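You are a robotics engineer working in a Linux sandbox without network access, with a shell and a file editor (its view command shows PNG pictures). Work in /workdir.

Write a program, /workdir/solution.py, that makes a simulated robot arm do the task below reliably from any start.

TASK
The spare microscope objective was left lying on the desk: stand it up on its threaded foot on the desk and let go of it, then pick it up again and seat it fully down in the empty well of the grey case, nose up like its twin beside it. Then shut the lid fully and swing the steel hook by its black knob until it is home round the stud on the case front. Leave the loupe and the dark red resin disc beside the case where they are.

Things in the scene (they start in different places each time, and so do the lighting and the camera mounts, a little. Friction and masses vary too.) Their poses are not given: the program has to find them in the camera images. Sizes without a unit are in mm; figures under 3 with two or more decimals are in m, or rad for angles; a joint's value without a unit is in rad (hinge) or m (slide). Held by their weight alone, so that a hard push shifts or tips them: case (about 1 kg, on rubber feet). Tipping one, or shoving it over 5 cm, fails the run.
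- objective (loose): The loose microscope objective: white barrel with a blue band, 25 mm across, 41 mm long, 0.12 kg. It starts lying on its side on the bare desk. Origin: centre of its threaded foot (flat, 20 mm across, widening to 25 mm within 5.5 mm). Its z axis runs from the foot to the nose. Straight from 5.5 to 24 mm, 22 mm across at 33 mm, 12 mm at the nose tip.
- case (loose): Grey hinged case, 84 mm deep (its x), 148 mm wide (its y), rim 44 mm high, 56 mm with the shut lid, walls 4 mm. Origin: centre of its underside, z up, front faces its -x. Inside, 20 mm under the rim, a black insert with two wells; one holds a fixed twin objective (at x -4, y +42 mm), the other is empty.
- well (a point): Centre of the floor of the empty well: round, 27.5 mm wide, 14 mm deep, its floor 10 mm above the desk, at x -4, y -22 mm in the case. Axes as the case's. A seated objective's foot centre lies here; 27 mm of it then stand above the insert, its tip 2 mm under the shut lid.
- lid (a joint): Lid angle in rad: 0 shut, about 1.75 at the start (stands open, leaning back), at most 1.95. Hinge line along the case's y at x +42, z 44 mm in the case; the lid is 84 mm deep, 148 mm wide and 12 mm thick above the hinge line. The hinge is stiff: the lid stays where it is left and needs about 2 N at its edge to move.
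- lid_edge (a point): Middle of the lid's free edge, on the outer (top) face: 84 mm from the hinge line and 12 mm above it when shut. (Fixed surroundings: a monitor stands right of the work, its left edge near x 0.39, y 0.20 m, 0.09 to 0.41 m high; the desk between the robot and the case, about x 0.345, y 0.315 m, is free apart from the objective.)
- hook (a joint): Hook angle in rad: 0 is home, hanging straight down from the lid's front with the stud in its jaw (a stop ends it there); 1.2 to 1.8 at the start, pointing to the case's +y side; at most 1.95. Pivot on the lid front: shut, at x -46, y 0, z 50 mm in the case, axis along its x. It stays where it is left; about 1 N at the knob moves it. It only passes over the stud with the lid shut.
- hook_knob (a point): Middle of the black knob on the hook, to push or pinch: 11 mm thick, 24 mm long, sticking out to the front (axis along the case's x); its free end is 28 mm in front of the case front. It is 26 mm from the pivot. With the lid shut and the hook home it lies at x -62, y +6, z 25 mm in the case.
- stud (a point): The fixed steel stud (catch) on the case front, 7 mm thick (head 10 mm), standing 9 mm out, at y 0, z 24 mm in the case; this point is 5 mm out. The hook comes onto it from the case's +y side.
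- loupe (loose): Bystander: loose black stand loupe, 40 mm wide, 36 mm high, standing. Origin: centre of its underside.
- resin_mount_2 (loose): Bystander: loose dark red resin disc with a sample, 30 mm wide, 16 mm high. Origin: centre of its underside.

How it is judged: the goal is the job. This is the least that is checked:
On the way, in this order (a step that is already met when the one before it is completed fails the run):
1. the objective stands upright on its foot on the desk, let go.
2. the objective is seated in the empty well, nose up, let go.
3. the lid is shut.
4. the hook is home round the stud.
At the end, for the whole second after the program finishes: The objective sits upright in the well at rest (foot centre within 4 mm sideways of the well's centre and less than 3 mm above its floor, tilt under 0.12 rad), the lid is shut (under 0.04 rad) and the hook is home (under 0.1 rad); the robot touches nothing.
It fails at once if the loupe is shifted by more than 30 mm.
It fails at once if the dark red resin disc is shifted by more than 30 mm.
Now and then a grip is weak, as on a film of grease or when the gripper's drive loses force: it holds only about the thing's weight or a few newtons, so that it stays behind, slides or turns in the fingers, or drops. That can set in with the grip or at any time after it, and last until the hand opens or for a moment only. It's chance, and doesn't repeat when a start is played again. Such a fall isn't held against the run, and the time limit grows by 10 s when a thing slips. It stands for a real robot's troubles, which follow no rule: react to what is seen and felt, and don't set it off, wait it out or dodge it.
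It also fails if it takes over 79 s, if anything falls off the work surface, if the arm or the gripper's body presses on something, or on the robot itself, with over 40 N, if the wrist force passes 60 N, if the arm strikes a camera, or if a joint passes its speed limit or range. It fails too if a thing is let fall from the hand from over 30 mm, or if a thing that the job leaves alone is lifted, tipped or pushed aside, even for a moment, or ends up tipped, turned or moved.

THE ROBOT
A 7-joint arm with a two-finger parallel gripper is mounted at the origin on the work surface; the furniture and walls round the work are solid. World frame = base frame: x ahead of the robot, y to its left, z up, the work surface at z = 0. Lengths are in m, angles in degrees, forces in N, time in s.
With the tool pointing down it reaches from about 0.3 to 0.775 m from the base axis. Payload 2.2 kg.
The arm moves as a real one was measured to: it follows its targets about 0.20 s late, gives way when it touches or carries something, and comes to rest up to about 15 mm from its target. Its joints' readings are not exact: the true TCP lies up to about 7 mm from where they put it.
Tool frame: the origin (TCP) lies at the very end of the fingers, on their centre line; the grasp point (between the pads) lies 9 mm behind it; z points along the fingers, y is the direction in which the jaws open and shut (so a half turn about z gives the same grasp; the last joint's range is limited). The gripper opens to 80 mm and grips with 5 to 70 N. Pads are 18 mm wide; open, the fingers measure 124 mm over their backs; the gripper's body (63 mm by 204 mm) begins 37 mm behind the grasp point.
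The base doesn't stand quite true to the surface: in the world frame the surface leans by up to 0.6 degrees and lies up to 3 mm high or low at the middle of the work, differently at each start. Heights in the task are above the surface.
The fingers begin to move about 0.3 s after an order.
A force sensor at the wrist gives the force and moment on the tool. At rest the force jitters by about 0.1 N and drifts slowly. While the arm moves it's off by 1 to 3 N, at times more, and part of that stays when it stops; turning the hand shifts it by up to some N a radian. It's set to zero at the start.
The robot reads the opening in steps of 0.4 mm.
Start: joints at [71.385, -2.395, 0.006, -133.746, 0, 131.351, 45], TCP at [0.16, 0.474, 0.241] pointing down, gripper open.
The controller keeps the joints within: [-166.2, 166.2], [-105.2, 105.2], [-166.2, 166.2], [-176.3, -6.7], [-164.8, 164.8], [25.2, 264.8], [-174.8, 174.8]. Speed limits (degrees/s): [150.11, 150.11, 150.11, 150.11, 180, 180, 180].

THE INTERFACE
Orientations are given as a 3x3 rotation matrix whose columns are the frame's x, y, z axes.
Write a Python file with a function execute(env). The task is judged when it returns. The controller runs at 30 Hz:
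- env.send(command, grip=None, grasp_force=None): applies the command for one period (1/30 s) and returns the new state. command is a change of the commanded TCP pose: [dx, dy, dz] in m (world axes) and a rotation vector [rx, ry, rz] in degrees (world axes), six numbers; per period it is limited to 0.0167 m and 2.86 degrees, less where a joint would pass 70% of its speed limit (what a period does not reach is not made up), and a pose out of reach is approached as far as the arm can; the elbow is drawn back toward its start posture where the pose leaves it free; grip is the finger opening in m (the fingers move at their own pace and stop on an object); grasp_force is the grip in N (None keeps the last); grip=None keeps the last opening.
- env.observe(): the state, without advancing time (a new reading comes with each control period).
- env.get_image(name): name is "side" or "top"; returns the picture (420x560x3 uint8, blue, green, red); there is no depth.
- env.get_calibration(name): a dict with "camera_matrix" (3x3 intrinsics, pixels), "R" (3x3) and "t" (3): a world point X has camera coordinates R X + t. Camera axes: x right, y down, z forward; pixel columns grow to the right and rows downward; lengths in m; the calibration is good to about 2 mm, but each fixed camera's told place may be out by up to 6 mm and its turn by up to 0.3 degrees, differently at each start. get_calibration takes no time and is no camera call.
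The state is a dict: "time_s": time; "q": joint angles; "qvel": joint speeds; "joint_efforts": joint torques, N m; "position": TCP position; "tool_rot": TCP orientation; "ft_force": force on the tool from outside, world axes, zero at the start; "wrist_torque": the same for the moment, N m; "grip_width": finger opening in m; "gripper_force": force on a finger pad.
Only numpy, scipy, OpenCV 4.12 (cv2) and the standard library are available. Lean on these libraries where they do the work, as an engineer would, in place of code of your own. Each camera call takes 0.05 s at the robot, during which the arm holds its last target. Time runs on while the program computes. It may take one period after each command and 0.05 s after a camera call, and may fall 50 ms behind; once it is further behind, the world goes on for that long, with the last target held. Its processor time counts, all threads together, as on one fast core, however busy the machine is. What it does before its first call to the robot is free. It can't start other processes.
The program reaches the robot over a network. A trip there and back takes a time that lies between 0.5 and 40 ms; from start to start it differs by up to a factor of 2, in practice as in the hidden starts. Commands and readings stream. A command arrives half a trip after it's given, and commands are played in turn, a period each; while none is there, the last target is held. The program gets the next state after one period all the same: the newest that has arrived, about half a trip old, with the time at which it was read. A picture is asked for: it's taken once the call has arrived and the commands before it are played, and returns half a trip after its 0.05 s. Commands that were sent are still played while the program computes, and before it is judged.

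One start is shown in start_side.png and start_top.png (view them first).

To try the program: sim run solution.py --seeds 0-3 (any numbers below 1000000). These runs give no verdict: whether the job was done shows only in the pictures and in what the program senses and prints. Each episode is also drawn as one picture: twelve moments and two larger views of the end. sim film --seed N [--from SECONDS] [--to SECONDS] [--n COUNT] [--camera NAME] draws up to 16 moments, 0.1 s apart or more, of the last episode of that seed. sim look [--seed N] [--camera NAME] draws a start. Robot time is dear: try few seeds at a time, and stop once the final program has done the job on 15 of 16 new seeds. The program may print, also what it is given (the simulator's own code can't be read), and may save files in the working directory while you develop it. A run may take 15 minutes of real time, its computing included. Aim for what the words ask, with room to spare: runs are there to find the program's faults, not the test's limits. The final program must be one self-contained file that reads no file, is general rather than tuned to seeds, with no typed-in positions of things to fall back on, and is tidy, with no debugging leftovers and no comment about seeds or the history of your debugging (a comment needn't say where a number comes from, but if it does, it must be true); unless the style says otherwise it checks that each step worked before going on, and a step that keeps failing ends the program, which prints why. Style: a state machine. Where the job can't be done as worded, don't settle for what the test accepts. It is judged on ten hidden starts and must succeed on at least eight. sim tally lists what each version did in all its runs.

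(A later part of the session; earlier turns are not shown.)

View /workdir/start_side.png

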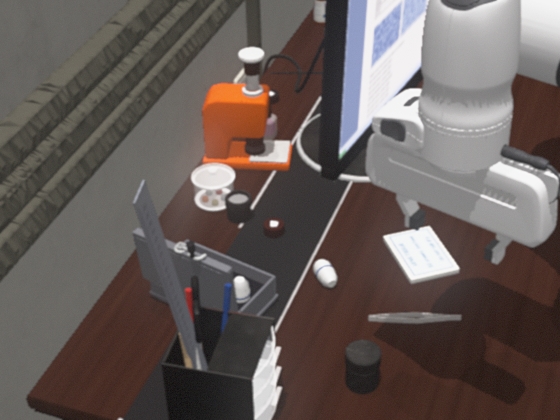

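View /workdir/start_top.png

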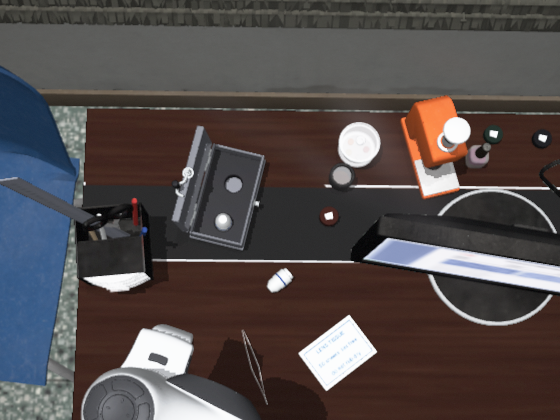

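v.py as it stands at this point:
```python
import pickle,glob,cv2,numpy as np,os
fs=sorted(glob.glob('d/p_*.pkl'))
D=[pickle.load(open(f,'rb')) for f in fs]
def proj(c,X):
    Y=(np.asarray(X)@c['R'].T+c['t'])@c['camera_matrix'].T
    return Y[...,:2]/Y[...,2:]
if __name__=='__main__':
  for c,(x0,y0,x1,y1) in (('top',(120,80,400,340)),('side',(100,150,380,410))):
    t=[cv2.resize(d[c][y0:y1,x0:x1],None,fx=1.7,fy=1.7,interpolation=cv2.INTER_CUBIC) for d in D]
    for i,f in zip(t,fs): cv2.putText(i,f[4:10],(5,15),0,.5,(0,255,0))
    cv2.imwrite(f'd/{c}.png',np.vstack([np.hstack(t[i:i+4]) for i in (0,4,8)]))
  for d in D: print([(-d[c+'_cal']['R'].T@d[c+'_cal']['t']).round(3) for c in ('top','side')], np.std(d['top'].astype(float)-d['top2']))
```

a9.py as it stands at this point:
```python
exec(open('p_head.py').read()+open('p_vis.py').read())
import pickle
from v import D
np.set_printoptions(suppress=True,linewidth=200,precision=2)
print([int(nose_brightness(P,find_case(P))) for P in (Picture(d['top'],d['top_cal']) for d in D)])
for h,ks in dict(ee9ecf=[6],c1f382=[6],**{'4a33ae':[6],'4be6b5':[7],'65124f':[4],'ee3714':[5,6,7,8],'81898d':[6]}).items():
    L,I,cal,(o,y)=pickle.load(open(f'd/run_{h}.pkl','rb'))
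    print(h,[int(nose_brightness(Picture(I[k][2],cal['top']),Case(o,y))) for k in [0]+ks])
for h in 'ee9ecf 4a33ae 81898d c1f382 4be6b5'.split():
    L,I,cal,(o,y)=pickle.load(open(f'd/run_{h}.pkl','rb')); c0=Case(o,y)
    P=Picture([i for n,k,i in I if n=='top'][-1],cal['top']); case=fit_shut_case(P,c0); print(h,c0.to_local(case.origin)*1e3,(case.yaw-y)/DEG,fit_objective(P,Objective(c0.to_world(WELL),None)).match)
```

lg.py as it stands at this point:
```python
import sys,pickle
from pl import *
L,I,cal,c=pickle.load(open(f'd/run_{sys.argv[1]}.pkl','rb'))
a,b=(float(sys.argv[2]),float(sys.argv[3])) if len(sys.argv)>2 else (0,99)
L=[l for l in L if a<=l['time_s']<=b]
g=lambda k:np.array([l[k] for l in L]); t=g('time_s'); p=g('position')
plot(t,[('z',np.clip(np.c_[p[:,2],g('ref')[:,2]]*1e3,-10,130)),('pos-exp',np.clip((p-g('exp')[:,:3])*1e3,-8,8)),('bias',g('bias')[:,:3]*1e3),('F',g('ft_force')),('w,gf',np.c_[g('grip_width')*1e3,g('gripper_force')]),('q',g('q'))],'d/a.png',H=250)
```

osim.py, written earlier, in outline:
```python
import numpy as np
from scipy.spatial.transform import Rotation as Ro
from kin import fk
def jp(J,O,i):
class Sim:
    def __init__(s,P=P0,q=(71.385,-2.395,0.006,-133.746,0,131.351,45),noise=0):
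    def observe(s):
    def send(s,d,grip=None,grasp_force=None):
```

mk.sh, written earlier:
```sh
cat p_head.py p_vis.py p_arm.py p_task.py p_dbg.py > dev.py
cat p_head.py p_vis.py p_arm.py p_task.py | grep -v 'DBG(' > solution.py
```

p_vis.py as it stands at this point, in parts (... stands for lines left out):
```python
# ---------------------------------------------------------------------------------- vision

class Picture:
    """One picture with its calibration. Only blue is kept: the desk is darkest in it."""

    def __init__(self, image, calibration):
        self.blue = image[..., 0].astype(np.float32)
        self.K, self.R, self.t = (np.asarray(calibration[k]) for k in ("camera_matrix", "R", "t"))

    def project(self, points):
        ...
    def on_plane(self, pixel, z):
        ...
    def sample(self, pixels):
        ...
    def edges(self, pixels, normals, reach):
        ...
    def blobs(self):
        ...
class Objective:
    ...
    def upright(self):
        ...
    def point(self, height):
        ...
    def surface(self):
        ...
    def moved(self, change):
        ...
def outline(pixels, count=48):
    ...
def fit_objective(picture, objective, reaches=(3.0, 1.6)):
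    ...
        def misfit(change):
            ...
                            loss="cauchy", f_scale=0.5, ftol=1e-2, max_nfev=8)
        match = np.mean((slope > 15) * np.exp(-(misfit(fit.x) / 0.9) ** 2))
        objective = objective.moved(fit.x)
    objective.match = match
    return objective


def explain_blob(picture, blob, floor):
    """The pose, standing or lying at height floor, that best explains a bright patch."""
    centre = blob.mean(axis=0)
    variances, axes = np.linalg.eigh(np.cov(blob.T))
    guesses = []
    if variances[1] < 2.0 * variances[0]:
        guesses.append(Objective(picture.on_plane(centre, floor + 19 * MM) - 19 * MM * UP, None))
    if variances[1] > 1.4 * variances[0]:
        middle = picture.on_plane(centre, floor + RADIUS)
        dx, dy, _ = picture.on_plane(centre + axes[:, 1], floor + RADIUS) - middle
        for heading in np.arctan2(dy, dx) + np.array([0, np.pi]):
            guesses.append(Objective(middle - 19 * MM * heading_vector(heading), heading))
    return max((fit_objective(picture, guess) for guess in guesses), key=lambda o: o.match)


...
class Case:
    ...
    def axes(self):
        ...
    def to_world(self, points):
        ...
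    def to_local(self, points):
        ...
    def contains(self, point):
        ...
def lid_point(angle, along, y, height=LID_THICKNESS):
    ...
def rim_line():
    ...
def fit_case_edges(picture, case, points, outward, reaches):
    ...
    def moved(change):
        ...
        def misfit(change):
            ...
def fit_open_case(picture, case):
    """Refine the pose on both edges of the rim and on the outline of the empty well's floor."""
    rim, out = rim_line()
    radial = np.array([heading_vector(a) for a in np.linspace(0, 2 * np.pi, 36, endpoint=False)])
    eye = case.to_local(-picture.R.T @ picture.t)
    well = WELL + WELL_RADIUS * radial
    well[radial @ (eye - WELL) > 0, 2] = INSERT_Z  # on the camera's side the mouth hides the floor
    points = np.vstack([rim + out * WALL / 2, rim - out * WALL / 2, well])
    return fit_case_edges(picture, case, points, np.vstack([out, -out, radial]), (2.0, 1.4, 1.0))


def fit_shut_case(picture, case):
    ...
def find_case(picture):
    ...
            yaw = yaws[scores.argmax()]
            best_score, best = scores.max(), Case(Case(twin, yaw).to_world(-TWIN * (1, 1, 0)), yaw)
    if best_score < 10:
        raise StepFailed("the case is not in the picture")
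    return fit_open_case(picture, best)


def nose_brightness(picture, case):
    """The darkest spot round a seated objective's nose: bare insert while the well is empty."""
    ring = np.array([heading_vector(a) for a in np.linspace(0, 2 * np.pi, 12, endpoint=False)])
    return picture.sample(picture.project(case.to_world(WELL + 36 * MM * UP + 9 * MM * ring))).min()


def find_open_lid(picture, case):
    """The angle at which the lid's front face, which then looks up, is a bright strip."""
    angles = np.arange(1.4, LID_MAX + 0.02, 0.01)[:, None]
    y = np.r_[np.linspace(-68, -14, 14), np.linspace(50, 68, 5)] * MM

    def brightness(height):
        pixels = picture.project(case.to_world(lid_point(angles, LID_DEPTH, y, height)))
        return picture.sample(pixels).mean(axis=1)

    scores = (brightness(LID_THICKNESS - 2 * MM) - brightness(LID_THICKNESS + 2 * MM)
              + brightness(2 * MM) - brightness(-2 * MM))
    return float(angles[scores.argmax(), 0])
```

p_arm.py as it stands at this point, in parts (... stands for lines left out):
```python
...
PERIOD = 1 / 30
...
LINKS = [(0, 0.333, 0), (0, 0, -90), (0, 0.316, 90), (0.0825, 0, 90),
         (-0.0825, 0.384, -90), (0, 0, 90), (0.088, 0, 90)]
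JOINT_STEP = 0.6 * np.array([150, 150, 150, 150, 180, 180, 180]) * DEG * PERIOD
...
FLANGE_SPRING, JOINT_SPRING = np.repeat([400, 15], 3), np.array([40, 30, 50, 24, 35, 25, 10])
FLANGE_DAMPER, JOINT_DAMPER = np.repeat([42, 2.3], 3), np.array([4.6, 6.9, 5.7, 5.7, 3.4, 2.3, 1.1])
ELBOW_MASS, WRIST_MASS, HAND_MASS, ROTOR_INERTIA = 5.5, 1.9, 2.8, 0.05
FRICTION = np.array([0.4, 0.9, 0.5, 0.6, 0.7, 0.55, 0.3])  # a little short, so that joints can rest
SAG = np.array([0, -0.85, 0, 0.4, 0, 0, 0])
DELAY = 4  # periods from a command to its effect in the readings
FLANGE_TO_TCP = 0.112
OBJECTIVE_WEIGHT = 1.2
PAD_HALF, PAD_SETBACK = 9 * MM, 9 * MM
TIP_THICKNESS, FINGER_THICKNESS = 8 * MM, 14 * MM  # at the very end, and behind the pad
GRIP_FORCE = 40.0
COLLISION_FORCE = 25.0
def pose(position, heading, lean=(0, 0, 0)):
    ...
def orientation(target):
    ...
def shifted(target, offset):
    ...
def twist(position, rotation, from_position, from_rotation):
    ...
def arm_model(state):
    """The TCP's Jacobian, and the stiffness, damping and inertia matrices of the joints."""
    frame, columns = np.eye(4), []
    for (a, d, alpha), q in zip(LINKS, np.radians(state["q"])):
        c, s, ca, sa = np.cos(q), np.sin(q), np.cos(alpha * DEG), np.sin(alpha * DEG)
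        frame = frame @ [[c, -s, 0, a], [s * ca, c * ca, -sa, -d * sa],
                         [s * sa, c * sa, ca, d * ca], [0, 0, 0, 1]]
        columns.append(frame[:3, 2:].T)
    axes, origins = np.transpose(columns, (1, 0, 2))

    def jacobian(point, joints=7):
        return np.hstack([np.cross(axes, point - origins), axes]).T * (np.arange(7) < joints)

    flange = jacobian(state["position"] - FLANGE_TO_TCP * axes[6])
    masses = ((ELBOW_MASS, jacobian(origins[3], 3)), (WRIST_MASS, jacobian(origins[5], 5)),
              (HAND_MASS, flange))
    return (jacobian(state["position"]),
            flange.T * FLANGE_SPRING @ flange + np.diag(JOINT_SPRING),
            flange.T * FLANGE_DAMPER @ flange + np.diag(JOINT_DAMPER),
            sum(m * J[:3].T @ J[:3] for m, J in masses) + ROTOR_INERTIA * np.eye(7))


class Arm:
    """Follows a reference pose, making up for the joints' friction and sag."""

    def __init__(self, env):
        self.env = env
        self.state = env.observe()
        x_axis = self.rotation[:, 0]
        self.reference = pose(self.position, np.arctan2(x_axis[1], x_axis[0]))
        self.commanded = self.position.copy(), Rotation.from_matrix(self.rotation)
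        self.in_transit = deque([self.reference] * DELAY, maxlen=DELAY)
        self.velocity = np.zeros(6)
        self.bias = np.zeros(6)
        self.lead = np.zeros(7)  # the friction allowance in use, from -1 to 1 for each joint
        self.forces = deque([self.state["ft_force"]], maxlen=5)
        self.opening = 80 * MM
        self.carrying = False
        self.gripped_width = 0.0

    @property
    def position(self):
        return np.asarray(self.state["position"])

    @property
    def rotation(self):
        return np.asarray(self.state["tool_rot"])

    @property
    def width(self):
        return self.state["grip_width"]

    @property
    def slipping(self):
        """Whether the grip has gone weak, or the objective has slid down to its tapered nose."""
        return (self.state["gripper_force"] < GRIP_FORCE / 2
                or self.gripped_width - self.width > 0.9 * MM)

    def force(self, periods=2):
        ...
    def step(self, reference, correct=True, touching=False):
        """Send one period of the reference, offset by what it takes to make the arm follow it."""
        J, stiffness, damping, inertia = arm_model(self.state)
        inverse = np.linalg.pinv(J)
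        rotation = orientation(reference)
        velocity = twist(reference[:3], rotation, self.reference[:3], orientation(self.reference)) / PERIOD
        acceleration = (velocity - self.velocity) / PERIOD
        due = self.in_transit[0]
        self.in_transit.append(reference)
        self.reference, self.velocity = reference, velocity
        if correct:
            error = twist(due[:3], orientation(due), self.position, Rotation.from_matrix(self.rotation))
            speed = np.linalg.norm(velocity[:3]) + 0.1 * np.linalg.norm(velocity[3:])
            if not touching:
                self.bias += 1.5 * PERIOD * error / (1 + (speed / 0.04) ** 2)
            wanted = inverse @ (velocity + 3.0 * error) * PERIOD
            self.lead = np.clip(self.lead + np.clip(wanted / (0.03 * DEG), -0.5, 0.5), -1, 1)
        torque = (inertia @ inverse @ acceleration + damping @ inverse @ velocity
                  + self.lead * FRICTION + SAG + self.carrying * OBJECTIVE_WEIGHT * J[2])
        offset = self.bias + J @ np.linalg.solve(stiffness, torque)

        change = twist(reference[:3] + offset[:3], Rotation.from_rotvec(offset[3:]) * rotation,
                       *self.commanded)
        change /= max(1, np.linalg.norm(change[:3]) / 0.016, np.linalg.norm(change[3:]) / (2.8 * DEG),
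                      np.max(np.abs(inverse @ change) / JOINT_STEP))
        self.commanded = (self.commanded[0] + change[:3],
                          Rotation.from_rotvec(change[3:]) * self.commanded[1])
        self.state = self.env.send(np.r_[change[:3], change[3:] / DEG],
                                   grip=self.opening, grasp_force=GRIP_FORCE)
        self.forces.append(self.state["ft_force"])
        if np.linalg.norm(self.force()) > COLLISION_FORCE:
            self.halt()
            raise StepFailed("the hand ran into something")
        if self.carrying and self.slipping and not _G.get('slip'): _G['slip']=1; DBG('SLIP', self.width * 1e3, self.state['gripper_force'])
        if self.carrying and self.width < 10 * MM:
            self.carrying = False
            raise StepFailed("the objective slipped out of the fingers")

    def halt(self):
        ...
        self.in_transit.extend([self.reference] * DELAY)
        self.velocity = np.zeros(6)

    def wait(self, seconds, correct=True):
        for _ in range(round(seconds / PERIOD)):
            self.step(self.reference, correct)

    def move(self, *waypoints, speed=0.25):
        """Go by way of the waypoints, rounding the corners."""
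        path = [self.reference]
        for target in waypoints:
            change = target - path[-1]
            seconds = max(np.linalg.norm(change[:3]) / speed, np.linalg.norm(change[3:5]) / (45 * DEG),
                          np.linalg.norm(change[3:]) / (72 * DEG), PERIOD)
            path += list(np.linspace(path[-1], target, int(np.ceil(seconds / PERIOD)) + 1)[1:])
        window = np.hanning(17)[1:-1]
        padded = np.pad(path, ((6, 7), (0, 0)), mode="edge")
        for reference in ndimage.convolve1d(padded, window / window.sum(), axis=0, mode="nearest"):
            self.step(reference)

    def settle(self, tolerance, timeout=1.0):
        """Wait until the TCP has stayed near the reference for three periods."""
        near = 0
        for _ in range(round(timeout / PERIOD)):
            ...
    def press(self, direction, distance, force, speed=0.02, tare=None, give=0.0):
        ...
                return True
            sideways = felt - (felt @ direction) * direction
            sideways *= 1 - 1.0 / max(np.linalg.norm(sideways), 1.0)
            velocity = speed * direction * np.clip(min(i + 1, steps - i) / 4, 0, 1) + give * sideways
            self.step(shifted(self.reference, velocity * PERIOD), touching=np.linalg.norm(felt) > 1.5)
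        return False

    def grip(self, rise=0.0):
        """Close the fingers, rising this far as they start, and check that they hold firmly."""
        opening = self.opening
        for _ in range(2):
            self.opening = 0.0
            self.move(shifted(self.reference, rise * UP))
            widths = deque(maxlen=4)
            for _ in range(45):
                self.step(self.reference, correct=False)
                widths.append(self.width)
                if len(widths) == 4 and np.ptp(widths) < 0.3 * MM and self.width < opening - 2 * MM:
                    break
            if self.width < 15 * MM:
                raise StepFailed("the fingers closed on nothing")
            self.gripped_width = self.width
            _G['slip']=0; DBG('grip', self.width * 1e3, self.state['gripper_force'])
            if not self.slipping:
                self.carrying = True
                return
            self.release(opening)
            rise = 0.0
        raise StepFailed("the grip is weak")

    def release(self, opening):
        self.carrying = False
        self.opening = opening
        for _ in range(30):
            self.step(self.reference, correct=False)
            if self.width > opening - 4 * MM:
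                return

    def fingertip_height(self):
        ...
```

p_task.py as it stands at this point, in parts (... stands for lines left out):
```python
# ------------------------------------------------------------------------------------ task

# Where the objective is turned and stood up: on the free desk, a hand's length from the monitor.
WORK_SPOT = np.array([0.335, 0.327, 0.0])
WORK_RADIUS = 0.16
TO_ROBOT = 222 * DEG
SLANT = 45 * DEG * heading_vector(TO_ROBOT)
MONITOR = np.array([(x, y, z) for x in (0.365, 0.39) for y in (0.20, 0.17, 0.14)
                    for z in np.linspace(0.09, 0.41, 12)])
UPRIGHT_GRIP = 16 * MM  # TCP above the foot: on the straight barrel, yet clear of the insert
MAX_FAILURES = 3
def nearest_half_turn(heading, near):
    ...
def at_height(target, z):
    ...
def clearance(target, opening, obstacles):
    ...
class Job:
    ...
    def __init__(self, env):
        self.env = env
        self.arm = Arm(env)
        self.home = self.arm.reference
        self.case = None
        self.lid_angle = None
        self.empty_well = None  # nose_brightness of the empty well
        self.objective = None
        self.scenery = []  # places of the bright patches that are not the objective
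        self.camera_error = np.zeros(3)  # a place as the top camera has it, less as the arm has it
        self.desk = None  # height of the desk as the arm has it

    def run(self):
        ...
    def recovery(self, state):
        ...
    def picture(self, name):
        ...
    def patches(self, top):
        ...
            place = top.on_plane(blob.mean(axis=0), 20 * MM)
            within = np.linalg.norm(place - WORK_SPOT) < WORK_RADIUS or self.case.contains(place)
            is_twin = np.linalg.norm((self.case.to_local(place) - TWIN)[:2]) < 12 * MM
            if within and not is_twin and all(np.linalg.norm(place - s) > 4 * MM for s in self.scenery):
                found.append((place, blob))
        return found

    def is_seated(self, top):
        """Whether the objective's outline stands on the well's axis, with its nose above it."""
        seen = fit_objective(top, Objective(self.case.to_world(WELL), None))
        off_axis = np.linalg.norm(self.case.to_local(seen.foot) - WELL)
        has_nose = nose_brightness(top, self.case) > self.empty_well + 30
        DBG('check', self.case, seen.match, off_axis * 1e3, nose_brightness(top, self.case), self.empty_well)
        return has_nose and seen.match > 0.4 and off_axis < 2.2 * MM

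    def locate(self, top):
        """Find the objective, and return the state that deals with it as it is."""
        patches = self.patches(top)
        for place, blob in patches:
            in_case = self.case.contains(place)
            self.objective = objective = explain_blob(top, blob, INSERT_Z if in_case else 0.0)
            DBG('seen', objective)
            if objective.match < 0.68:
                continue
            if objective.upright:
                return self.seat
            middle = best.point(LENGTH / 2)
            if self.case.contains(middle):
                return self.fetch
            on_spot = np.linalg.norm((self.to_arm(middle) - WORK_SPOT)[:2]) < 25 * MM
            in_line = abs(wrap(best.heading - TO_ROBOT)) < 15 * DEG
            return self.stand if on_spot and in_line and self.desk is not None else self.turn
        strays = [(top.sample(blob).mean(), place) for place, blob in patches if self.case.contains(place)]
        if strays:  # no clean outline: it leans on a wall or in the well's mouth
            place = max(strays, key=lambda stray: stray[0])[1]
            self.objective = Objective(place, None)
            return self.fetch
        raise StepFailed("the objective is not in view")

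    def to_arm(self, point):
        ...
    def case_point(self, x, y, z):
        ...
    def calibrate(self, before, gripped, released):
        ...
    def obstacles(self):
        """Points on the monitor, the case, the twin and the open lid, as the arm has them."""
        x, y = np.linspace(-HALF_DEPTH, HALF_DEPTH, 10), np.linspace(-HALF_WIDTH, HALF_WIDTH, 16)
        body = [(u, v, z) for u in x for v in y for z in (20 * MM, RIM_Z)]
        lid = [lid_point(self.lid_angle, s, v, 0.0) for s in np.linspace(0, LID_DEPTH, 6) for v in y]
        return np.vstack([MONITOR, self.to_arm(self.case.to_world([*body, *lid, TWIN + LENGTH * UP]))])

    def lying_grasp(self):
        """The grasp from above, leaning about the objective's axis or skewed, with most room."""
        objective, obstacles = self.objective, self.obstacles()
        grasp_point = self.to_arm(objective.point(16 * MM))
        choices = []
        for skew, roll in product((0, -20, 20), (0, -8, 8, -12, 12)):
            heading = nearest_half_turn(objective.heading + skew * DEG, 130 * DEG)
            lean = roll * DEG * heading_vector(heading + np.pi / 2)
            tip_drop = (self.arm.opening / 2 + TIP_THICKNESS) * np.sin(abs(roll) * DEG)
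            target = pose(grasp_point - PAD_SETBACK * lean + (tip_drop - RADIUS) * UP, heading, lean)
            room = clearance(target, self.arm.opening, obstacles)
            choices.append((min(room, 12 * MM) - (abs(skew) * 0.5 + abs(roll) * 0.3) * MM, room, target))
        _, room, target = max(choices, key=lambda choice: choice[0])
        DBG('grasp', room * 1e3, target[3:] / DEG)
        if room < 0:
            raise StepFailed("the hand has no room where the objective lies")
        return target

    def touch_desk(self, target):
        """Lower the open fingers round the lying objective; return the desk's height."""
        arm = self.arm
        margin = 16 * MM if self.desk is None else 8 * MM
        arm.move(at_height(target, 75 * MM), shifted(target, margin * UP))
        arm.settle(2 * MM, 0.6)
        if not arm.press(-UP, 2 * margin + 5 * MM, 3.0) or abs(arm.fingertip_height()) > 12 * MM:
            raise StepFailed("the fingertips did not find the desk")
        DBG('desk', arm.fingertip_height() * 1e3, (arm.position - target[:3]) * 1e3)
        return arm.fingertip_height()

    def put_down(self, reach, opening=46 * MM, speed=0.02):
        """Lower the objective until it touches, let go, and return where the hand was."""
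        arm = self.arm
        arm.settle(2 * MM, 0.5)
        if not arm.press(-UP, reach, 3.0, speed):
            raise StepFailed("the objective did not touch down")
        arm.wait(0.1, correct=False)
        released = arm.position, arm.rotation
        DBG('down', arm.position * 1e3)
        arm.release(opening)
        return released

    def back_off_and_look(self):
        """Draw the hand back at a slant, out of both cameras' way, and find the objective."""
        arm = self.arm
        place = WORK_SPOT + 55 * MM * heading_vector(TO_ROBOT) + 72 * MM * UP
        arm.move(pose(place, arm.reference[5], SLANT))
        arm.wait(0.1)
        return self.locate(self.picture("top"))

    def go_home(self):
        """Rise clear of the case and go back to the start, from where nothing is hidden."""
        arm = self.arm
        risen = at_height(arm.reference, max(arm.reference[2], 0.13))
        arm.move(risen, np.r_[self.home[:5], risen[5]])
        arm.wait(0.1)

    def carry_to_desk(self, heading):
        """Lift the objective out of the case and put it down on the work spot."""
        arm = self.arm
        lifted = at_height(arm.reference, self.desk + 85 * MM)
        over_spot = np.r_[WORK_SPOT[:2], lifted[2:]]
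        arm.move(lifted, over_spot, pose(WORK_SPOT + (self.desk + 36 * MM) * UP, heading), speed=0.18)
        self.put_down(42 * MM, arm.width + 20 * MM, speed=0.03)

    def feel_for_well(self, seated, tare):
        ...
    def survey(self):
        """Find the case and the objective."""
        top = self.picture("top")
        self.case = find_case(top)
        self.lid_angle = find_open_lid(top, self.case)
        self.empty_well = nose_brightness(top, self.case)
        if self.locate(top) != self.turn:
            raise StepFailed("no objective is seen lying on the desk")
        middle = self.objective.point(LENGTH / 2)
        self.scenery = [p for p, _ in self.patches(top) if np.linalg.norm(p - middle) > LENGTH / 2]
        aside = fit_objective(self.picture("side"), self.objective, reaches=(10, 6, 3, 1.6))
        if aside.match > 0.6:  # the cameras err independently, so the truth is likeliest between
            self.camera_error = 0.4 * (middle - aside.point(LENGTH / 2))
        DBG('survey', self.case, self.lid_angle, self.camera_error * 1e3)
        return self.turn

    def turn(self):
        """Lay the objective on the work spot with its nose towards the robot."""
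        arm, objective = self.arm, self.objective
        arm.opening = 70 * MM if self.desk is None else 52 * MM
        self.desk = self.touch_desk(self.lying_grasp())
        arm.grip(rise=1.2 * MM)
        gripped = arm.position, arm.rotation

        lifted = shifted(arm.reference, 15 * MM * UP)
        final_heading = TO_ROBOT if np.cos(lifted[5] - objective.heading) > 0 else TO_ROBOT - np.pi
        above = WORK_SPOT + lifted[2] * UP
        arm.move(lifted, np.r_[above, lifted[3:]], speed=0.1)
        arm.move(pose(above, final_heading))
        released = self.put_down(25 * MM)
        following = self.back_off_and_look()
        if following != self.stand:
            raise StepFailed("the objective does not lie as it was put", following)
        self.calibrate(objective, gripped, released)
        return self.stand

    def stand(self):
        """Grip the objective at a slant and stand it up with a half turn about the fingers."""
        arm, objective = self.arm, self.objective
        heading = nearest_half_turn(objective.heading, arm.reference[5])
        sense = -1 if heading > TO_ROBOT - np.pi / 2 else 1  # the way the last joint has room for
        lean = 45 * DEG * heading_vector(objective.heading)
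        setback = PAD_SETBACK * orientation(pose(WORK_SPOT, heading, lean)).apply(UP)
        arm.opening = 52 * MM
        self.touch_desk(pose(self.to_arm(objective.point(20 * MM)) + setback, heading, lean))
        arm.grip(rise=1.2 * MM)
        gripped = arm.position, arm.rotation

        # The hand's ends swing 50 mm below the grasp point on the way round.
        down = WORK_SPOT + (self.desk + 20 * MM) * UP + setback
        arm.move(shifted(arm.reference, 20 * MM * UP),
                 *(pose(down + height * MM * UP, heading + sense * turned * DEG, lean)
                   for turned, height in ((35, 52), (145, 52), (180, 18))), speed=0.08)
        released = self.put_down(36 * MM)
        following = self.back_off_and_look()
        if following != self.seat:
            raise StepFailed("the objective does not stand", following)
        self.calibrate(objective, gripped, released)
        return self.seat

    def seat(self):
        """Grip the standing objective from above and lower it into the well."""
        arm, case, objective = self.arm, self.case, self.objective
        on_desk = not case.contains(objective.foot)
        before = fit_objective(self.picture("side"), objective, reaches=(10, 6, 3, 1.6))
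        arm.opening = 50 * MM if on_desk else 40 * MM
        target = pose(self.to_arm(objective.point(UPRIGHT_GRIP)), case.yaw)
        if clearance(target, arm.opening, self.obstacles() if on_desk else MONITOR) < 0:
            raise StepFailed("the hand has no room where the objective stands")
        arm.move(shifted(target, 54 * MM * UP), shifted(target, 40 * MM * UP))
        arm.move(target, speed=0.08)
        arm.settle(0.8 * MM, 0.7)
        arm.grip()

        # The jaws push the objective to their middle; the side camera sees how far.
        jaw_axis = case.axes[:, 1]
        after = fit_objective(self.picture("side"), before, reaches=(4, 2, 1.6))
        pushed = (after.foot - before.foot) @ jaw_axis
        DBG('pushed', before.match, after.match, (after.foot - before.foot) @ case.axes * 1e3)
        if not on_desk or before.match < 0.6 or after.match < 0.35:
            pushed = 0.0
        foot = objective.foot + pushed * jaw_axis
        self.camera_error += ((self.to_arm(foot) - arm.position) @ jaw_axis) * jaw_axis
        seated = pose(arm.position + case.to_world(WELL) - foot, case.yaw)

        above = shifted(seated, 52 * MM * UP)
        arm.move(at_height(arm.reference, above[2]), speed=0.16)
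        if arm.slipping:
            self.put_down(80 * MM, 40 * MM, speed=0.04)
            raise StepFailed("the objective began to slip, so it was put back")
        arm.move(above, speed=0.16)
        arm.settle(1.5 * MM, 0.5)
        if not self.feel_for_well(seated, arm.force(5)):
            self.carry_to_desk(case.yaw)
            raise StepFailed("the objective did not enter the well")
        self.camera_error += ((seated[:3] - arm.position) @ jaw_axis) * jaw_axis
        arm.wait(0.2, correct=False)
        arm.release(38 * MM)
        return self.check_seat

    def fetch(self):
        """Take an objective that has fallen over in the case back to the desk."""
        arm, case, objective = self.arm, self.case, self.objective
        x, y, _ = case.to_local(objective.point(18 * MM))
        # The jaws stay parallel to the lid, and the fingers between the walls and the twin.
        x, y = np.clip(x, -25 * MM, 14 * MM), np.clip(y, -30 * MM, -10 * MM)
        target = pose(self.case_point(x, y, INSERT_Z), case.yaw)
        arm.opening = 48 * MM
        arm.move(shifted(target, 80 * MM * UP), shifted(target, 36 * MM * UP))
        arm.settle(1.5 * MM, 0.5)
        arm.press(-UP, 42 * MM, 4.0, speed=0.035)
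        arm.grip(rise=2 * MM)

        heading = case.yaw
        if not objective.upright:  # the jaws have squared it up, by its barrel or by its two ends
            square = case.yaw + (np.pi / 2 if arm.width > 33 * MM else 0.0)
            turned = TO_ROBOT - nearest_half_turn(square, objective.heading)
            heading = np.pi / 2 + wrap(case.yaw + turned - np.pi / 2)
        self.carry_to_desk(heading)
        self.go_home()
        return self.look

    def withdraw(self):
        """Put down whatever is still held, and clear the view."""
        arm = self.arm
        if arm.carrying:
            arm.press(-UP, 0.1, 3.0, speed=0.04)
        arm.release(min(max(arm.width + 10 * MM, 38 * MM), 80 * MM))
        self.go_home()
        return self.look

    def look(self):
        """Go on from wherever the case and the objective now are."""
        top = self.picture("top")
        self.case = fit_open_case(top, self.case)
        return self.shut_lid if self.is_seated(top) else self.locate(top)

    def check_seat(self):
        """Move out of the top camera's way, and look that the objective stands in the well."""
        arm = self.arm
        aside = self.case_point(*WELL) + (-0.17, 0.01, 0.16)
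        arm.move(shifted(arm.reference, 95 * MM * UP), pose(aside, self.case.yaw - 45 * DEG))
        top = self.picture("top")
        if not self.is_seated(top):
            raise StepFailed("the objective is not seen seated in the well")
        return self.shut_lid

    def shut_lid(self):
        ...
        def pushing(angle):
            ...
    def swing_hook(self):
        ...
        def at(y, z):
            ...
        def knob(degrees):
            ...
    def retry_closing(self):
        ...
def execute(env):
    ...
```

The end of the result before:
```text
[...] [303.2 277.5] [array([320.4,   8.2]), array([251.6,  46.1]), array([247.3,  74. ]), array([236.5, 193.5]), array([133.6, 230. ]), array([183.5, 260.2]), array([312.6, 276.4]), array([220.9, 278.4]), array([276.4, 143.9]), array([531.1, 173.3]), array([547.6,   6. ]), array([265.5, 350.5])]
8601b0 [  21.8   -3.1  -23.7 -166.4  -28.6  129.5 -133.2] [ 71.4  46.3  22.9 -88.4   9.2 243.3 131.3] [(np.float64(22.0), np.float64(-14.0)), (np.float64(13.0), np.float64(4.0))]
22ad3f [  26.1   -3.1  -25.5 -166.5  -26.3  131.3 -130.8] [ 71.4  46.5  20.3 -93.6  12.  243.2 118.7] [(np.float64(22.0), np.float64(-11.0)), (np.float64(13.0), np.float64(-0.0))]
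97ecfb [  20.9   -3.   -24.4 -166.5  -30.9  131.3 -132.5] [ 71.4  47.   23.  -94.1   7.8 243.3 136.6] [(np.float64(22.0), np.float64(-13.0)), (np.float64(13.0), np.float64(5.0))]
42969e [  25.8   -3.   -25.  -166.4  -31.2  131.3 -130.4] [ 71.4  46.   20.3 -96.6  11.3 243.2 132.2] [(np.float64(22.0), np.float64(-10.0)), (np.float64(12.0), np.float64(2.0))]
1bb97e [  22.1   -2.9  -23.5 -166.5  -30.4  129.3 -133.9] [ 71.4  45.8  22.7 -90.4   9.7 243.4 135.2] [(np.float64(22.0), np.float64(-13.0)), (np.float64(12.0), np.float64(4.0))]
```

```bash
cd /workdir; python3 - <<'E'
def rep(s,a,b):
    assert s.count(a)==1,(s.count(a),a); return s.replace(a,b)
s=open('p_vis.py').read()
s=rep(s,'def explain_blob','''def find_near(picture, objective):
    """Fit the objective in a picture that may show it up to 18 pixels from where it is thought."""
    points, normals = outline(picture.project(objective.surface()))
    shifts = np.array(list(product(range(-18, 19, 2), repeat=2)))[:, None]
    contrast = picture.sample(shifts + points - 2 * normals) - picture.sample(shifts + points + 2 * normals)
    shift = shifts[np.clip(contrast, -60, 60).mean(axis=1).argmax(), 0]
    foot = picture.on_plane(picture.project(objective.foot) + shift, objective.foot[2])
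    return fit_objective(picture, Objective(foot, objective.heading))


def explain_blob''')
s=rep(s,'def find_open_lid','''def tip_offset(picture, case):
    """How far the bright tip of the objective in the well is from where a seated one's would be."""
    tip = case.to_world(WELL + LENGTH * UP)
    offsets = np.array(list(product(np.arange(-8, 8.5, 0.5), repeat=2)))
    pixels = picture.project(tip) + offsets
    brightness = picture.sample(pixels)
    centre = pixels[brightness > 0.93 * brightness.max()].mean(axis=0)
    return np.linalg.norm(picture.on_plane(centre, tip[2]) - tip)


def find_open_lid''')
open('p_vis.py','w').write(s)
E
cat > a9.py <<'E'
exec(open('p_head.py').read()+open('p_vis.py').read())
import pickle,glob
from v import D
np.set_printoptions(suppress=True,linewidth=200,precision=1)
T=[]
for f in sorted(glob.glob('d/run_*')):
    L,I,cal,(o,y)=pickle.load(open(f,'rb')); case=Case(o,y); out=[]
    P=Picture(I[0][2],cal['top']); tw=Case(case.to_world(TWIN-WELL),y)
    ob=max((explain_blob(P,b,0) for b in P.blobs() if np.linalg.norm(P.on_plane(b.mean(0),0)-[.335,.327,0])<.08),key=lambda o:o.match); s=find_near(Picture(I[1][2],cal['side']),ob)
    for n,k,im in I:
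        if n!='top': continue
        P=Picture(im,cal['top']); m=fit_objective(P,Objective(case.to_world(WELL),None)).match
        if nose_brightness(P,case)>60 and m>.2:
            out.append('%.1f'%(tip_offset(P,case)*1e3))
            if f[6:12] in('192d28','1bb97e'):
                c=P.project(case.to_world([0,.01,.04])).astype(int)-40; T.append(cv2.resize(im[c[1]:c[1]+80,c[0]:c[0]+80],None,fx=8,fy=8,interpolation=cv2.INTER_CUBIC))
    print(f,'side %.2f'%s.match,(s.foot-ob.foot)*1e3,'twin %.1f'%(tip_offset(Picture(I[0][2],cal['top']),tw)*1e3),out)
cv2.imwrite('d/z.png',np.hstack(T))
E
python3 a9.py; python3 lg.py 192d28 24 39
```

View /workdir/d/z.png

```text
d/run_192d28.pkl side 0.68 [ 9.7  0.8 -0. ] twin 4.5 ['10.4']
d/run_1bb97e.pkl side 0.89 [-14.6  -3.5   0. ] twin 0.1 ['0.8']
d/run_22ad3f.pkl side 0.76 [ 5.5 -3.2  0. ] twin 0.9 ['1.2']
d/run_42969e.pkl side 0.73 [ 6.7 -3.7  0. ] twin 0.4 ['1.5']
d/run_4a33ae.pkl side 0.88 [-0.4  7.3  0. ] twin 0.2 ['1.0']
d/run_4be6b5.pkl side 0.76 [0.3 3.  0. ] twin 0.2 ['1.3']
d/run_65124f.pkl side 0.86 [-8.6  9.2 -0. ] twin 0.4 ['1.8', '1.8', '1.8', '1.8']
d/run_77ba6d.pkl side 0.79 [  4.3 -11.6   0. ] twin 0.3 []
d/run_81898d.pkl side 0.90 [18.3  3.   0. ] twin 0.1 []
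d/run_8601b0.pkl side 0.81 [-7.6 -4.5  0. ] twin 0.1 ['1.5']
d/run_8b18a8.pkl side 0.78 [-2.3  0.5 -0. ] twin 0.2 []
d/run_97ecfb.pkl side 0.88 [-5.   5.3  0. ] twin 0.4 ['0.8']
d/run_c1f382.pkl side 0.81 [ 2.1 -3.3  0. ] twin 0.0 ['1.6']
d/run_d6cc44.pkl side 0.90 [ 0.5 11.6  0. ] twin 0.9 []
d/run_ee3714.pkl side 0.82 [ 2.8 -9.9  0. ] twin 1.0 ['0.6', '0.8', '1.5', '0.8', '0.6']
d/run_ee9ecf.pkl side 0.81 [-8.3 14.4  0. ] twin 0.7 ['1.5']
d/run_ffa386.pkl side 0.82 [ 3.1 -2.9 -0. ] twin 0.1 []
```

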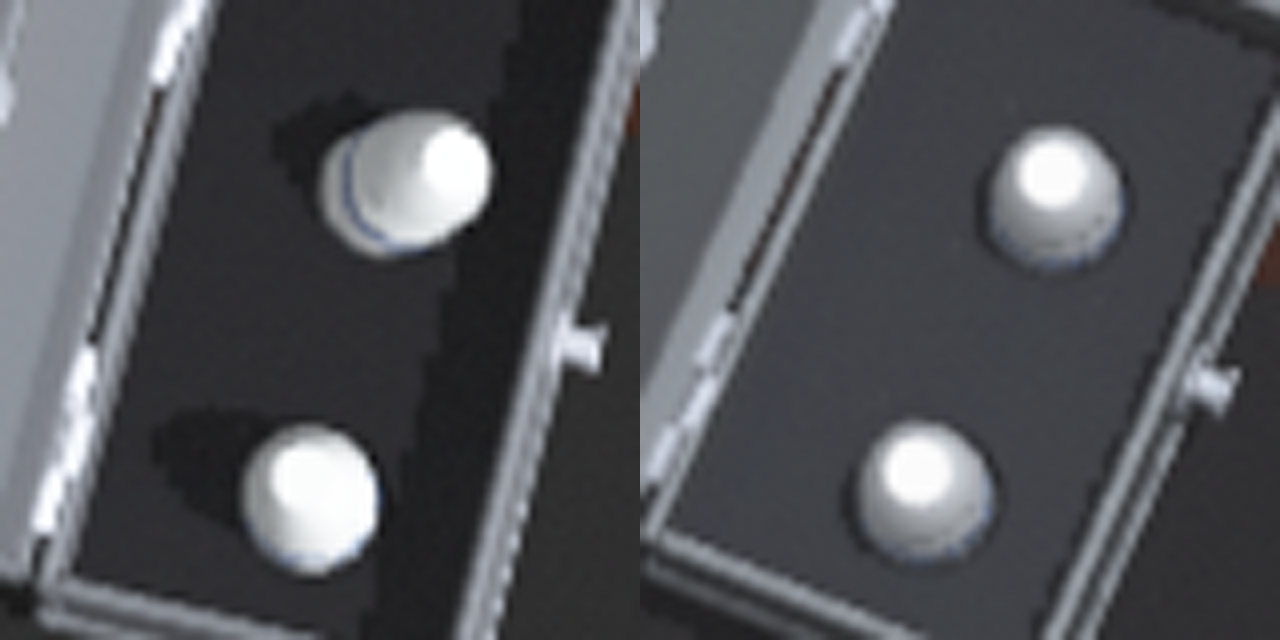

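```bash
cd /workdir; python3 - <<'E'
def rep(s,a,b):
    assert s.count(a)==1,(s.count(a),a); return s.replace(a,b)
s=open('p_vis.py').read()
a=s.index('def nose_brightness'); b=s.index('def find_open_lid')
s=s[:a]+'''def is_seated(picture, case):
    """Whether the objective stands on the well's axis: bright all round its nose, dark beyond it."""
    seen = fit_objective(picture, Objective(case.to_world(WELL), None))
    off_axis = np.linalg.norm(case.to_local(seen.foot) - WELL)
    nose = picture.sample(picture.project(seen.point(36 * MM) + 9 * MM * CIRCLE))
    points, normals = outline(picture.project(seen.surface()))
    beyond = picture.sample(points + 2.5 * normals)
    DBG('check', case, seen.match, off_axis * 1e3, nose.min(), beyond.max())
    return off_axis < 2.2 * MM and nose.min() > beyond.max() + 10


'''+s[b:]
s=rep(s,'''    radial = np.array([heading_vector(a) for a in np.linspace(0, 2 * np.pi, 36, endpoint=False)])
''','').replace('WELL_RADIUS * radial','WELL_RADIUS * CIRCLE').replace('well[radial @','well[CIRCLE @').replace('-out, radial]','-out, CIRCLE]')
s=s.replace("class Picture:","CIRCLE = np.array([heading_vector(a) for a in np.linspace(0, 2 * np.pi, 36, endpoint=False)])\n\n\nclass Picture:")
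open('p_vis.py','w').write(s)

s=open('p_arm.py').read()
s=rep(s,'''        return (self.state["gripper_force"] < GRIP_FORCE / 2
                or self.gripped_width - self.width > 0.9 * MM)''','''        return max(self.pad_forces) < 0.75 * GRIP_FORCE or self.gripped_width - self.width > 0.9 * MM''')
s=rep(s,"        self.opening = 80 * MM\n","        self.pad_forces = deque([0.0], maxlen=3)\n        self.opening = 80 * MM\n")
s=rep(s,'''        if np.linalg.norm(self.force()) > COLLISION_FORCE:
            self.halt()
            raise StepFailed("the hand ran into something")''','''        self.pad_forces.append(self.state["gripper_force"])
        held_back = np.linalg.norm(self.position - self.in_transit[0][:3]) > 30 * MM
        if held_back or np.linalg.norm(self.force()) > COLLISION_FORCE:
            self.halt()
            raise StepFailed("the arm ran into something")''')
s=rep(s,'''            self.carrying = False
            raise StepFailed("the objective slipped''','''            self.carrying = False
            self.halt()
            raise StepFailed("the objective slipped''')
s=rep(s,'''    def move(self, *waypoints, speed=0.25):
        """Go by way of the waypoints, rounding the corners."""''','''    def move(self, *waypoints, speed=0.25, wary=False):
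        """Go by way of the waypoints, rounding the corners; if wary, stop short on a slip."""''')
s=rep(s,'''mode="nearest"):
            self.step(reference)
''','''mode="nearest"):
            self.step(reference)
            if wary and self.slipping:
                self.halt()
                return False
        return True
''')
a=s.index('    def grip('); b=s.index('    def release(')
s=s[:a]+'''    def grip(self, rise=0.0):
        """Close the fingers, rising this far as they start, and check that they hold something."""
        opening, self.opening = self.opening, 0.0
        self.move(shifted(self.reference, rise * UP))
        widths = deque(maxlen=4)
        for _ in range(45):
            self.step(self.reference, correct=False)
            widths.append(self.width)
            if len(widths) == 4 and np.ptp(widths) < 0.3 * MM and self.width < opening - 2 * MM:
                break
        if self.width < 15 * MM:
            raise StepFailed("the fingers closed on nothing")
        self.carrying, self.gripped_width = True, self.width
        _G['slip']=0; DBG('grip', self.width * 1e3, self.state['gripper_force'])

'''+s[b:]
open('p_arm.py','w').write(s)

s=open('p_task.py').read()
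s=rep(s,"[0.335, 0.327, 0.0]","[0.33, 0.325, 0.0]"); s=rep(s,"WORK_RADIUS = 0.16","WORK_RADIUS = 0.14  # farther away, the clutter leaves the hand no room")
s=rep(s,"        self.empty_well = None  # nose_brightness of the empty well\n",""); s=rep(s,"        self.empty_well = nose_brightness(top, self.case)\n","")
a=s.index('    def is_seated'); b=s.index('    def locate'); s=s[:a]+s[b:]
s=s.replace("self.is_seated(top)","is_seated(top, self.case)")
s=rep(s,'fit_objective(self.picture("side"), self.objective, reaches=(10, 6, 3, 1.6))','find_near(self.picture("side"), self.objective)')
s=rep(s,'fit_objective(self.picture("side"), objective, reaches=(10, 6, 3, 1.6))','find_near(self.picture("side"), objective)')
s=rep(s,"reaches=(4, 2, 1.6))","reaches=(5, 3, 1.6))")
s=rep(s,"aside.match > 0.6","aside.match > 0.5"); s=rep(s,"before.match < 0.6","before.match < 0.5")
a=s.index('    def lying_grasp'); b=s.index('    def touch_desk')
s=s[:a]+'''    def lying_grasp(self):
        """The pose and opening to grip the lying objective from above with room to spare.

        The hand may lean about the objective's axis, and at need take it askew or by its ends.
        """
        objective, obstacles = self.objective, self.obstacles()
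        play = 45 * MM if self.desk is None else 24 * MM  # at first the camera's error is unknown
        across = heading_vector(objective.heading + np.pi / 2)
        choices = []
        for (skew, cost), roll in product(((0, 0), (-20, 10), (20, 10), (90, 12)), (0, -8, 8, -13, 13)):
            by_ends = skew == 90
            opening = min(play + (LENGTH if by_ends else 2 * RADIUS), 80 * MM)
            half_width = PAD_HALF if by_ends else opening / 2 + TIP_THICKNESS
            lean = roll * DEG * across
            tcp = (self.to_arm(objective.point(LENGTH / 2 if by_ends else 16 * MM)) - PAD_SETBACK * lean
                   + (half_width * np.sin(abs(roll) * DEG) - RADIUS) * UP)
            target = pose(tcp, nearest_half_turn(objective.heading + skew * DEG, 130 * DEG), lean)
            room = clearance(target, opening, obstacles)
            merit = min(room / MM, 12) - cost - 0.3 * abs(roll)
            choices += [(merit, target, opening)] if room > 0 else []
        if not choices:
            raise StepFailed("the hand has no room where the objective lies")
        DBG('grasp', *max(choices, key=lambda choice: choice[0]))
        return max(choices, key=lambda choice: choice[0])[1:]

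'''+s[b:]
s=rep(s,'''    def put_down(''','''    def lift(self, height, speed):
        """Lift what was just gripped; if the grip gives, set it back and take a fresh one."""
        arm = self.arm
        grasp = arm.reference
        for _ in range(3):
            if arm.move(shifted(grasp, height * UP), speed=speed, wary=True):
                return
            print("The grip is weak: gripping again.")
            arm.wait(0.2)
            self.put_down(arm.position[2] - grasp[2] + 10 * MM, speed=0.03)
            arm.move(grasp, speed=0.05)
            arm.grip()
        raise StepFailed("the grip keeps giving way")

    def put_down(''')
s=rep(s,"def put_down(self, reach, opening=46 * MM, speed=0.02):","def put_down(self, reach, speed=0.02):")
s=rep(s,"        arm.release(opening)\n        return released","        arm.release(arm.width + 18 * MM)\n        return released")
s=rep(s,"self.put_down(42 * MM, arm.width + 20 * MM, speed=0.03)","self.put_down(42 * MM, speed=0.03)")
s=rep(s,'''        arm.move(pose(place, arm.reference[5], SLANT))
''','''        heading = nearest_half_turn(TO_ROBOT, arm.reference[5])
        if abs(heading - arm.reference[5]) > 45 * DEG:  # a finger is in front of the objective
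            arm.move(at_height(arm.reference, 45 * MM), pose(WORK_SPOT + 45 * MM * UP, heading))
        arm.move(pose(place, heading, SLANT))
''')
s=rep(s,'''    def go_home(''','''    def straighten_over_spot(self, heading):
        """Hover upright over the work spot: tilting the hand higher up flips the wrist over."""
        arm = self.arm
        clear = at_height(arm.reference, max(arm.reference[2], 70 * MM))
        arm.move(clear, pose(WORK_SPOT + 70 * MM * UP, heading))

    def go_home(''')
a=s.index('    def turn('); b=s.index('    def seat(')
s=s[:a]+'''    def turn(self):
        """Lay the objective on the work spot with its nose towards the robot."""
        arm, objective = self.arm, self.objective
        target, arm.opening = self.lying_grasp()
        self.desk = self.touch_desk(target)
        arm.grip(rise=1.2 * MM)
        gripped = arm.position, arm.rotation
        self.lift(12 * MM, speed=0.08)

        above = np.r_[WORK_SPOT[:2], arm.reference[2:]]
        arm.move(above, pose(above[:3], self.nose_to_robot()), speed=0.1)
        released = self.put_down(25 * MM)
        self.expect(self.stand, "the objective does not lie as it was put")
        self.calibrate(objective, gripped, released)
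        return self.stand

    def stand(self):
        """Grip the objective at a slant, give the hand a half turn and slant it again."""
        arm, objective = self.arm, self.objective
        heading = nearest_half_turn(objective.heading, arm.reference[5])
        opposite = heading - np.pi if heading > TO_ROBOT - np.pi / 2 else heading + np.pi
        lean = 45 * DEG * heading_vector(objective.heading)

        def holding(grasp_point, heading, lean):
            target = pose(grasp_point, heading, lean)
            return shifted(target, PAD_SETBACK * orientation(target).apply(UP))

        arm.opening = 52 * MM
        if not arm.leaning:
            self.straighten_over_spot(heading)
        self.touch_desk(holding(self.to_arm(objective.point(20 * MM)), heading, lean))
        arm.grip(rise=1.2 * MM)
        gripped = arm.position, arm.rotation
        self.lift(9 * MM, speed=0.08)

        # Just above the desk all the way, so that the objective cannot fall far.
        carry = WORK_SPOT + (self.desk + 35 * MM) * UP
        arm.move(holding(carry, heading, 0 * lean), holding(carry, opposite, 0 * lean),
                 holding(carry, opposite, lean))
        released = self.put_down(32 * MM)
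        self.expect(self.seat, "the objective does not stand")
        self.calibrate(objective, gripped, released)
        return self.seat

'''+s[b:]
s=rep(s,'''    def back_off_and_look(self):
        """Draw the hand back at a slant, out of both cameras' way, and find the objective."""''','''    def nose_to_robot(self):
        """The hand's heading at which the held objective's nose points at the robot.

        The jaws have squared the objective up, across its barrel or else by its two ends.
        """
        heading = self.arm.reference[5]
        square = heading + (np.pi / 2 if self.arm.width > 33 * MM else 0.0)
        turned = heading + TO_ROBOT - nearest_half_turn(square, self.objective.heading)
        return np.pi / 2 + wrap(turned - np.pi / 2)

    def expect(self, state, complaint):
        """Draw the hand back out of both cameras' way; check that the objective is ready for state."""''')
s=rep(s,'''        return self.locate(self.picture("top"))

    def straighten''','''        following = self.locate(self.picture("top"))
        if following != state:
            self.straighten_over_spot(heading)
            raise StepFailed(complaint, following)

    def straighten''')
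a=s.index("        above = shifted(seated, 52"); b=s.index("        arm.settle(1.5 * MM, 0.5)\n        if not self.feel")
s=s[:a]+'''        above = shifted(seated, 52 * MM * UP)
        self.lift(above[2] - arm.reference[2], speed=0.14)
        arm.move(above, speed=0.16)
'''+s[b:]
a=s.index("        heading = case.yaw\n        if not objective.upright"); b=s.index("        self.go_home()\n        return self.look\n\n    def withdraw")
s=s[:a].rstrip()+'''
        self.carry_to_desk(case.yaw if objective.upright else self.nose_to_robot())
'''+s[b:]
s=rep(s,'''            arm.press(-UP, 0.1, 3.0, speed=0.04)
        arm.release(min(max(arm.width + 10 * MM, 38 * MM), 80 * MM))
''','''            arm.wait(0.3)
            arm.press(-UP, 0.1, 4.0, speed=0.03)
        arm.release(min(max(arm.width + 10 * MM, 38 * MM), 80 * MM))
        if arm.leaning:
            self.straighten_over_spot(arm.reference[5])
''')
s=s.replace("                self.carry_to_desk(case.yaw)","XX")
open('p_task.py','w').write(s)
s=open('p_arm.py').read()
s=rep(s,'''    @property
    def slipping''','''    @property
    def leaning(self):
        return np.linalg.norm(self.reference[3:5]) > 10 * DEG

    @property
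    def slipping''')
open('p_arm.py','w').write(s)
E
sh mk.sh
cat > a9.py <<'E'
exec(open('p_head.py').read()+open('p_vis.py').read())
import pickle,glob
def DBG(*a): print('   %.2f %.1f in %d out %d'%a[2:],end='')
for f in sorted(glob.glob('d/run_*')):
    L,I,cal,(o,y)=pickle.load(open(f,'rb')); case=Case(o,y); tops=[i for n,k,i in I if n=='top']; print(f[6:12],end='')
    print('',is_seated(Picture(tops[0],cal['top']),Case(case.to_world(TWIN-WELL),y)),end=' |')
    for im in [tops[0]]+tops[3:5]: print('',is_seated(Picture(im,cal['top']),case),end='')
    print()
E
python3 a9.py
cat > off.py <<'E'
exec(open('dev.py').read())
import osim
P=np.load('d/P.npy')
def run(name,f):
    s=osim.Sim(P,noise=1); j=_G['j']=Job(s); a=j.arm; Q=[]; send=s.send
    def sd(*x,**k): o=send(*x,**k); Q.append(np.r_[o['q'],np.linalg.norm(o['position']-a.in_transit[0][:3])*1e3,(o['position']-a.in_transit[0][:3])[2]*1e3]); return o
    s.send=sd; f(j,a); q=np.array(Q)
    print(name,'\n',q.min(0).round(),q.max(0).round(),[(int(q[i,1]),int(q[i,4])) for i in range(1,len(q)) if (q[i,5]-185)*(q[i-1,5]-185)<0])
S=WORK_SPOT; look=S+.055*heading_vector(TO_ROBOT)+.072*UP
def nominal(h):
  def f(j,a):
    o=h-np.pi if h>2 else h+np.pi
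    a.move(pose(S+.07*UP,130*DEG),pose(S+.01*UP,130*DEG)); a.move(pose(S+.02*UP,h)); a.wait(1.5); a.move(pose(look,h,SLANT)); a.wait(.3)
    a.move(pose(S+.075*UP,h,SLANT),pose(S+.015*UP,h,SLANT)); a.wait(2)
    a.move(pose(S+.026*UP,h),pose(S+.026*UP,o),pose(S+.029*UP,o,SLANT)); a.wait(1.5); a.move(pose(look,o,SLANT)); a.wait(.3)
    a.move(pose(S+.07*UP,70*DEG),pose(S+.056*UP,70*DEG)); j.go_home()
    j.straighten_over_spot(h); a.move(pose(S+.075*UP,h,SLANT),pose(S+.015*UP,h,SLANT)); a.wait(1); j.straighten_over_spot(h); j.go_home()
  return f
run('222',nominal(222*DEG)); run('42',nominal(42*DEG))
E
OMP_NUM_THREADS=1 python3 off.py
```

```text
192d28   0.84 0.6 in 131 out 49 True |   0.56 0.5 in 32 out 49 False   0.51 0.8 in 40 out 254 False   0.00 0.0 in 157 out 159 False
1bb97e   0.75 0.5 in 142 out 73 True |   0.52 1.0 in 38 out 72 False   0.74 0.2 in 130 out 72 True   0.00 0.0 in 180 out 183 False
22ad3f   0.74 0.5 in 133 out 59 True |   0.55 0.6 in 33 out 56 False   0.60 0.6 in 113 out 47 True   0.00 0.0 in 183 out 185 False
42969e   0.88 0.6 in 163 out 66 True |   0.54 0.4 in 19 out 65 False   0.79 1.2 in 136 out 57 True   0.00 0.0 in 195 out 196 False
4a33ae   0.86 0.6 in 144 out 55 True |   0.57 0.3 in 31 out 53 False   0.72 0.8 in 132 out 53 True   0.00 0.0 in 167 out 170 False
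4be6b5   0.71 0.1 in 155 out 91 True |   0.55 0.5 in 26 out 85 False   0.72 0.4 in 136 out 83 True   0.00 0.0 in 203 out 208 False
65124f   0.95 0.2 in 158 out 57 True |   0.50 0.6 in 27 out 54 False   0.83 0.9 in 145 out 55 True   0.83 0.9 in 144 out 55 True
77ba6d   0.89 0.5 in 153 out 69 True |   0.50 0.2 in 33 out 70 False   0.50 0.3 in 29 out 61 False   0.50 0.3 in 29 out 62 False
81898d   0.78 0.9 in 129 out 31 True |   0.55 1.0 in 19 out 44 False   0.57 0.9 in 21 out 45 False   0.00 0.0 in 154 out 156 False
8601b0   0.80 0.3 in 161 out 75 True |   0.56 0.1 in 35 out 72 False   0.65 0.8 in 152 out 71 True   0.00 0.0 in 178 out 181 False
8b18a8   0.70 0.4 in 132 out 51 True |   0.56 0.2 in 25 out 47 False
97ecfb   0.70 0.8 in 142 out 87 True |   0.56 0.9 in 39 out 86 False   0.57 1.0 in 148 out 80 True   0.00 0.0 in 210 out 214 False
c1f382   0.81 0.4 in 156 out 72 True |   0.58 0.2 in 20 out 73 False   0.79 1.1 in 159 out 69 True   0.00 0.0 in 178 out 181 False
d6cc44   0.90 0.4 in 119 out 61 True |   0.55 0.6 in 18 out 56 False
ee3714   0.93 0.8 in 143 out 46 True |   0.49 2.2 in 20 out 44 False   0.49 1.0 in 74 out 172 False   0.81 0.5 in 143 out 45 True
ee9ecf   0.88 0.4 in 156 out 82 True |   0.48 0.1 in 23 out 81 False   0.84 0.9 in 134 out 74 True   0.00 0.0 in 221 out 223 False
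ffa386   0.75 0.5 in 133 out 61 True |   0.53 0.2 in 33 out 56 False   0.53 0.2 in 33 out 57 False   0.53 0.2 in 33 out 57 False
222 
 [  13.   -3.  -24. -167.  -19.  131. -133.    0.   -5.] [  74.   50.   36. -134.   54.  246.   46.   12.   11.] [(19, -19), (22, 0), (24, 53), (12, 16), (14, -4), (14, 0)]
42 
 [  18.   -3.  -39. -167.  -51.  131. -122.    0.   -5.] [  83.   51.   21. -134.   25.  245.   74.   12.   11.] [(20, 24), (22, 7), (23, -50), (13, 21), (14, 10), (14, 9)]
```

```bash
cd /workdir; python3 - <<'E'
s=open('off.py').read()
s=s.replace("def nominal(h):","def nominal(h,k):").replace("a.move(pose(S+.026*UP,h),pose(S+.026*UP,o),","a.move(pose(S+.029*UP,h,k*SLANT),pose(S+.029*UP,o,k*SLANT),")
s=s.replace("    j.straighten_over_spot(h); a.move(pose(S+.075*UP,h,SLANT),pose(S+.015*UP,h,SLANT)); a.wait(1); j.straighten_over_spot(h); j.go_home()\n","")
s=s[:s.index("run('222'")]+'''
def abort(h,fr):
  def f(j,a):
    o=h-np.pi if h>2 else h+np.pi; k=30/45
    j.straighten_over_spot(h); a.move(pose(S+.075*UP,h,SLANT),pose(S+.015*UP,h,SLANT)); a.wait(2)
    a.move(pose(S+.029*UP,h,k*SLANT),pose(S+.029*UP,h+(o-h)*fr,k*SLANT)); a.wait(.4); j.straighten_over_spot(a.reference[5]); j.go_home(); a.wait(.3);a.move(pose(S+.07*UP,130*DEG))
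  return f
for k in (25,30,35,45): run('222 %d'%k,nominal(222*DEG,k/45))
run('42',nominal(42*DEG,30/45))
for h in (222,42):
  for fr in (.5,1): run('abort %d %s'%(h,fr),abort(h*DEG,fr))
'''
open('off.py','w').write(s)
E
OMP_NUM_THREADS=1 python3 off.py
```

```text
222 25 
 [  14.   -3.  -21. -167.  -19.  131. -130.    0.   -5.] [  71.   48.   35. -134.   36.  245.   46.    9.    7.] [(19, -19), (12, 15)]
222 30 
 [  16.   -3.  -21. -167.  -19.  131. -130.    0.   -5.] [  71.   48.   33. -134.   28.  245.   46.    9.    7.] [(19, -19), (12, 15)]
222 35 
 [  15.   -3.  -21. -167.  -19.  131. -129.    0.   -5.] [  71.   48.   32. -134.   22.  245.   46.    9.    7.] [(19, -19), (12, 15)]
222 45 
 [  11.   -3.  -21. -167.  -19.  131. -129.    0.   -4.] [  71.   50.   34. -134.   18.  245.   46.    9.    7.] [(19, -19), (12, 17)]
42 
 [  30.   -3.  -34. -167.  -23.  131. -125.    0.   -4.] [  77.   48.   18. -134.   25.  245.   46.    9.    7.] [(20, 24), (13, 23)]
abort 222 0.5 
 [  30.   -3.  -19. -160.   -3.  131. -133.    0.   -5.] [  72.   45.   18. -134.   24.  242.   45.    6.    6.] [(14, -3), (14, 24)]
abort 222 1 
 [  16.   -2.  -27. -160.   -3.  131. -133.    0.   -5.] [  77.   45.   34. -133.   39.  242.   75.   10.    9.] [(14, -3), (14, 38)]
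abort 42 0.5 
 [  34.   -3.  -19. -160.  -14.  131.  -41.    0.   -5.] [  71.   45.   16. -134.    9.  242.   46.    6.    6.] [(14, 9), (14, -13)]
abort 42 1 
 [  23.   -3.  -35. -160.  -30.  131. -129.    0.   -5.] [  76.   45.   22. -134.    9.  242.   46.    9.    8.] [(14, 9), (14, -30)]
```

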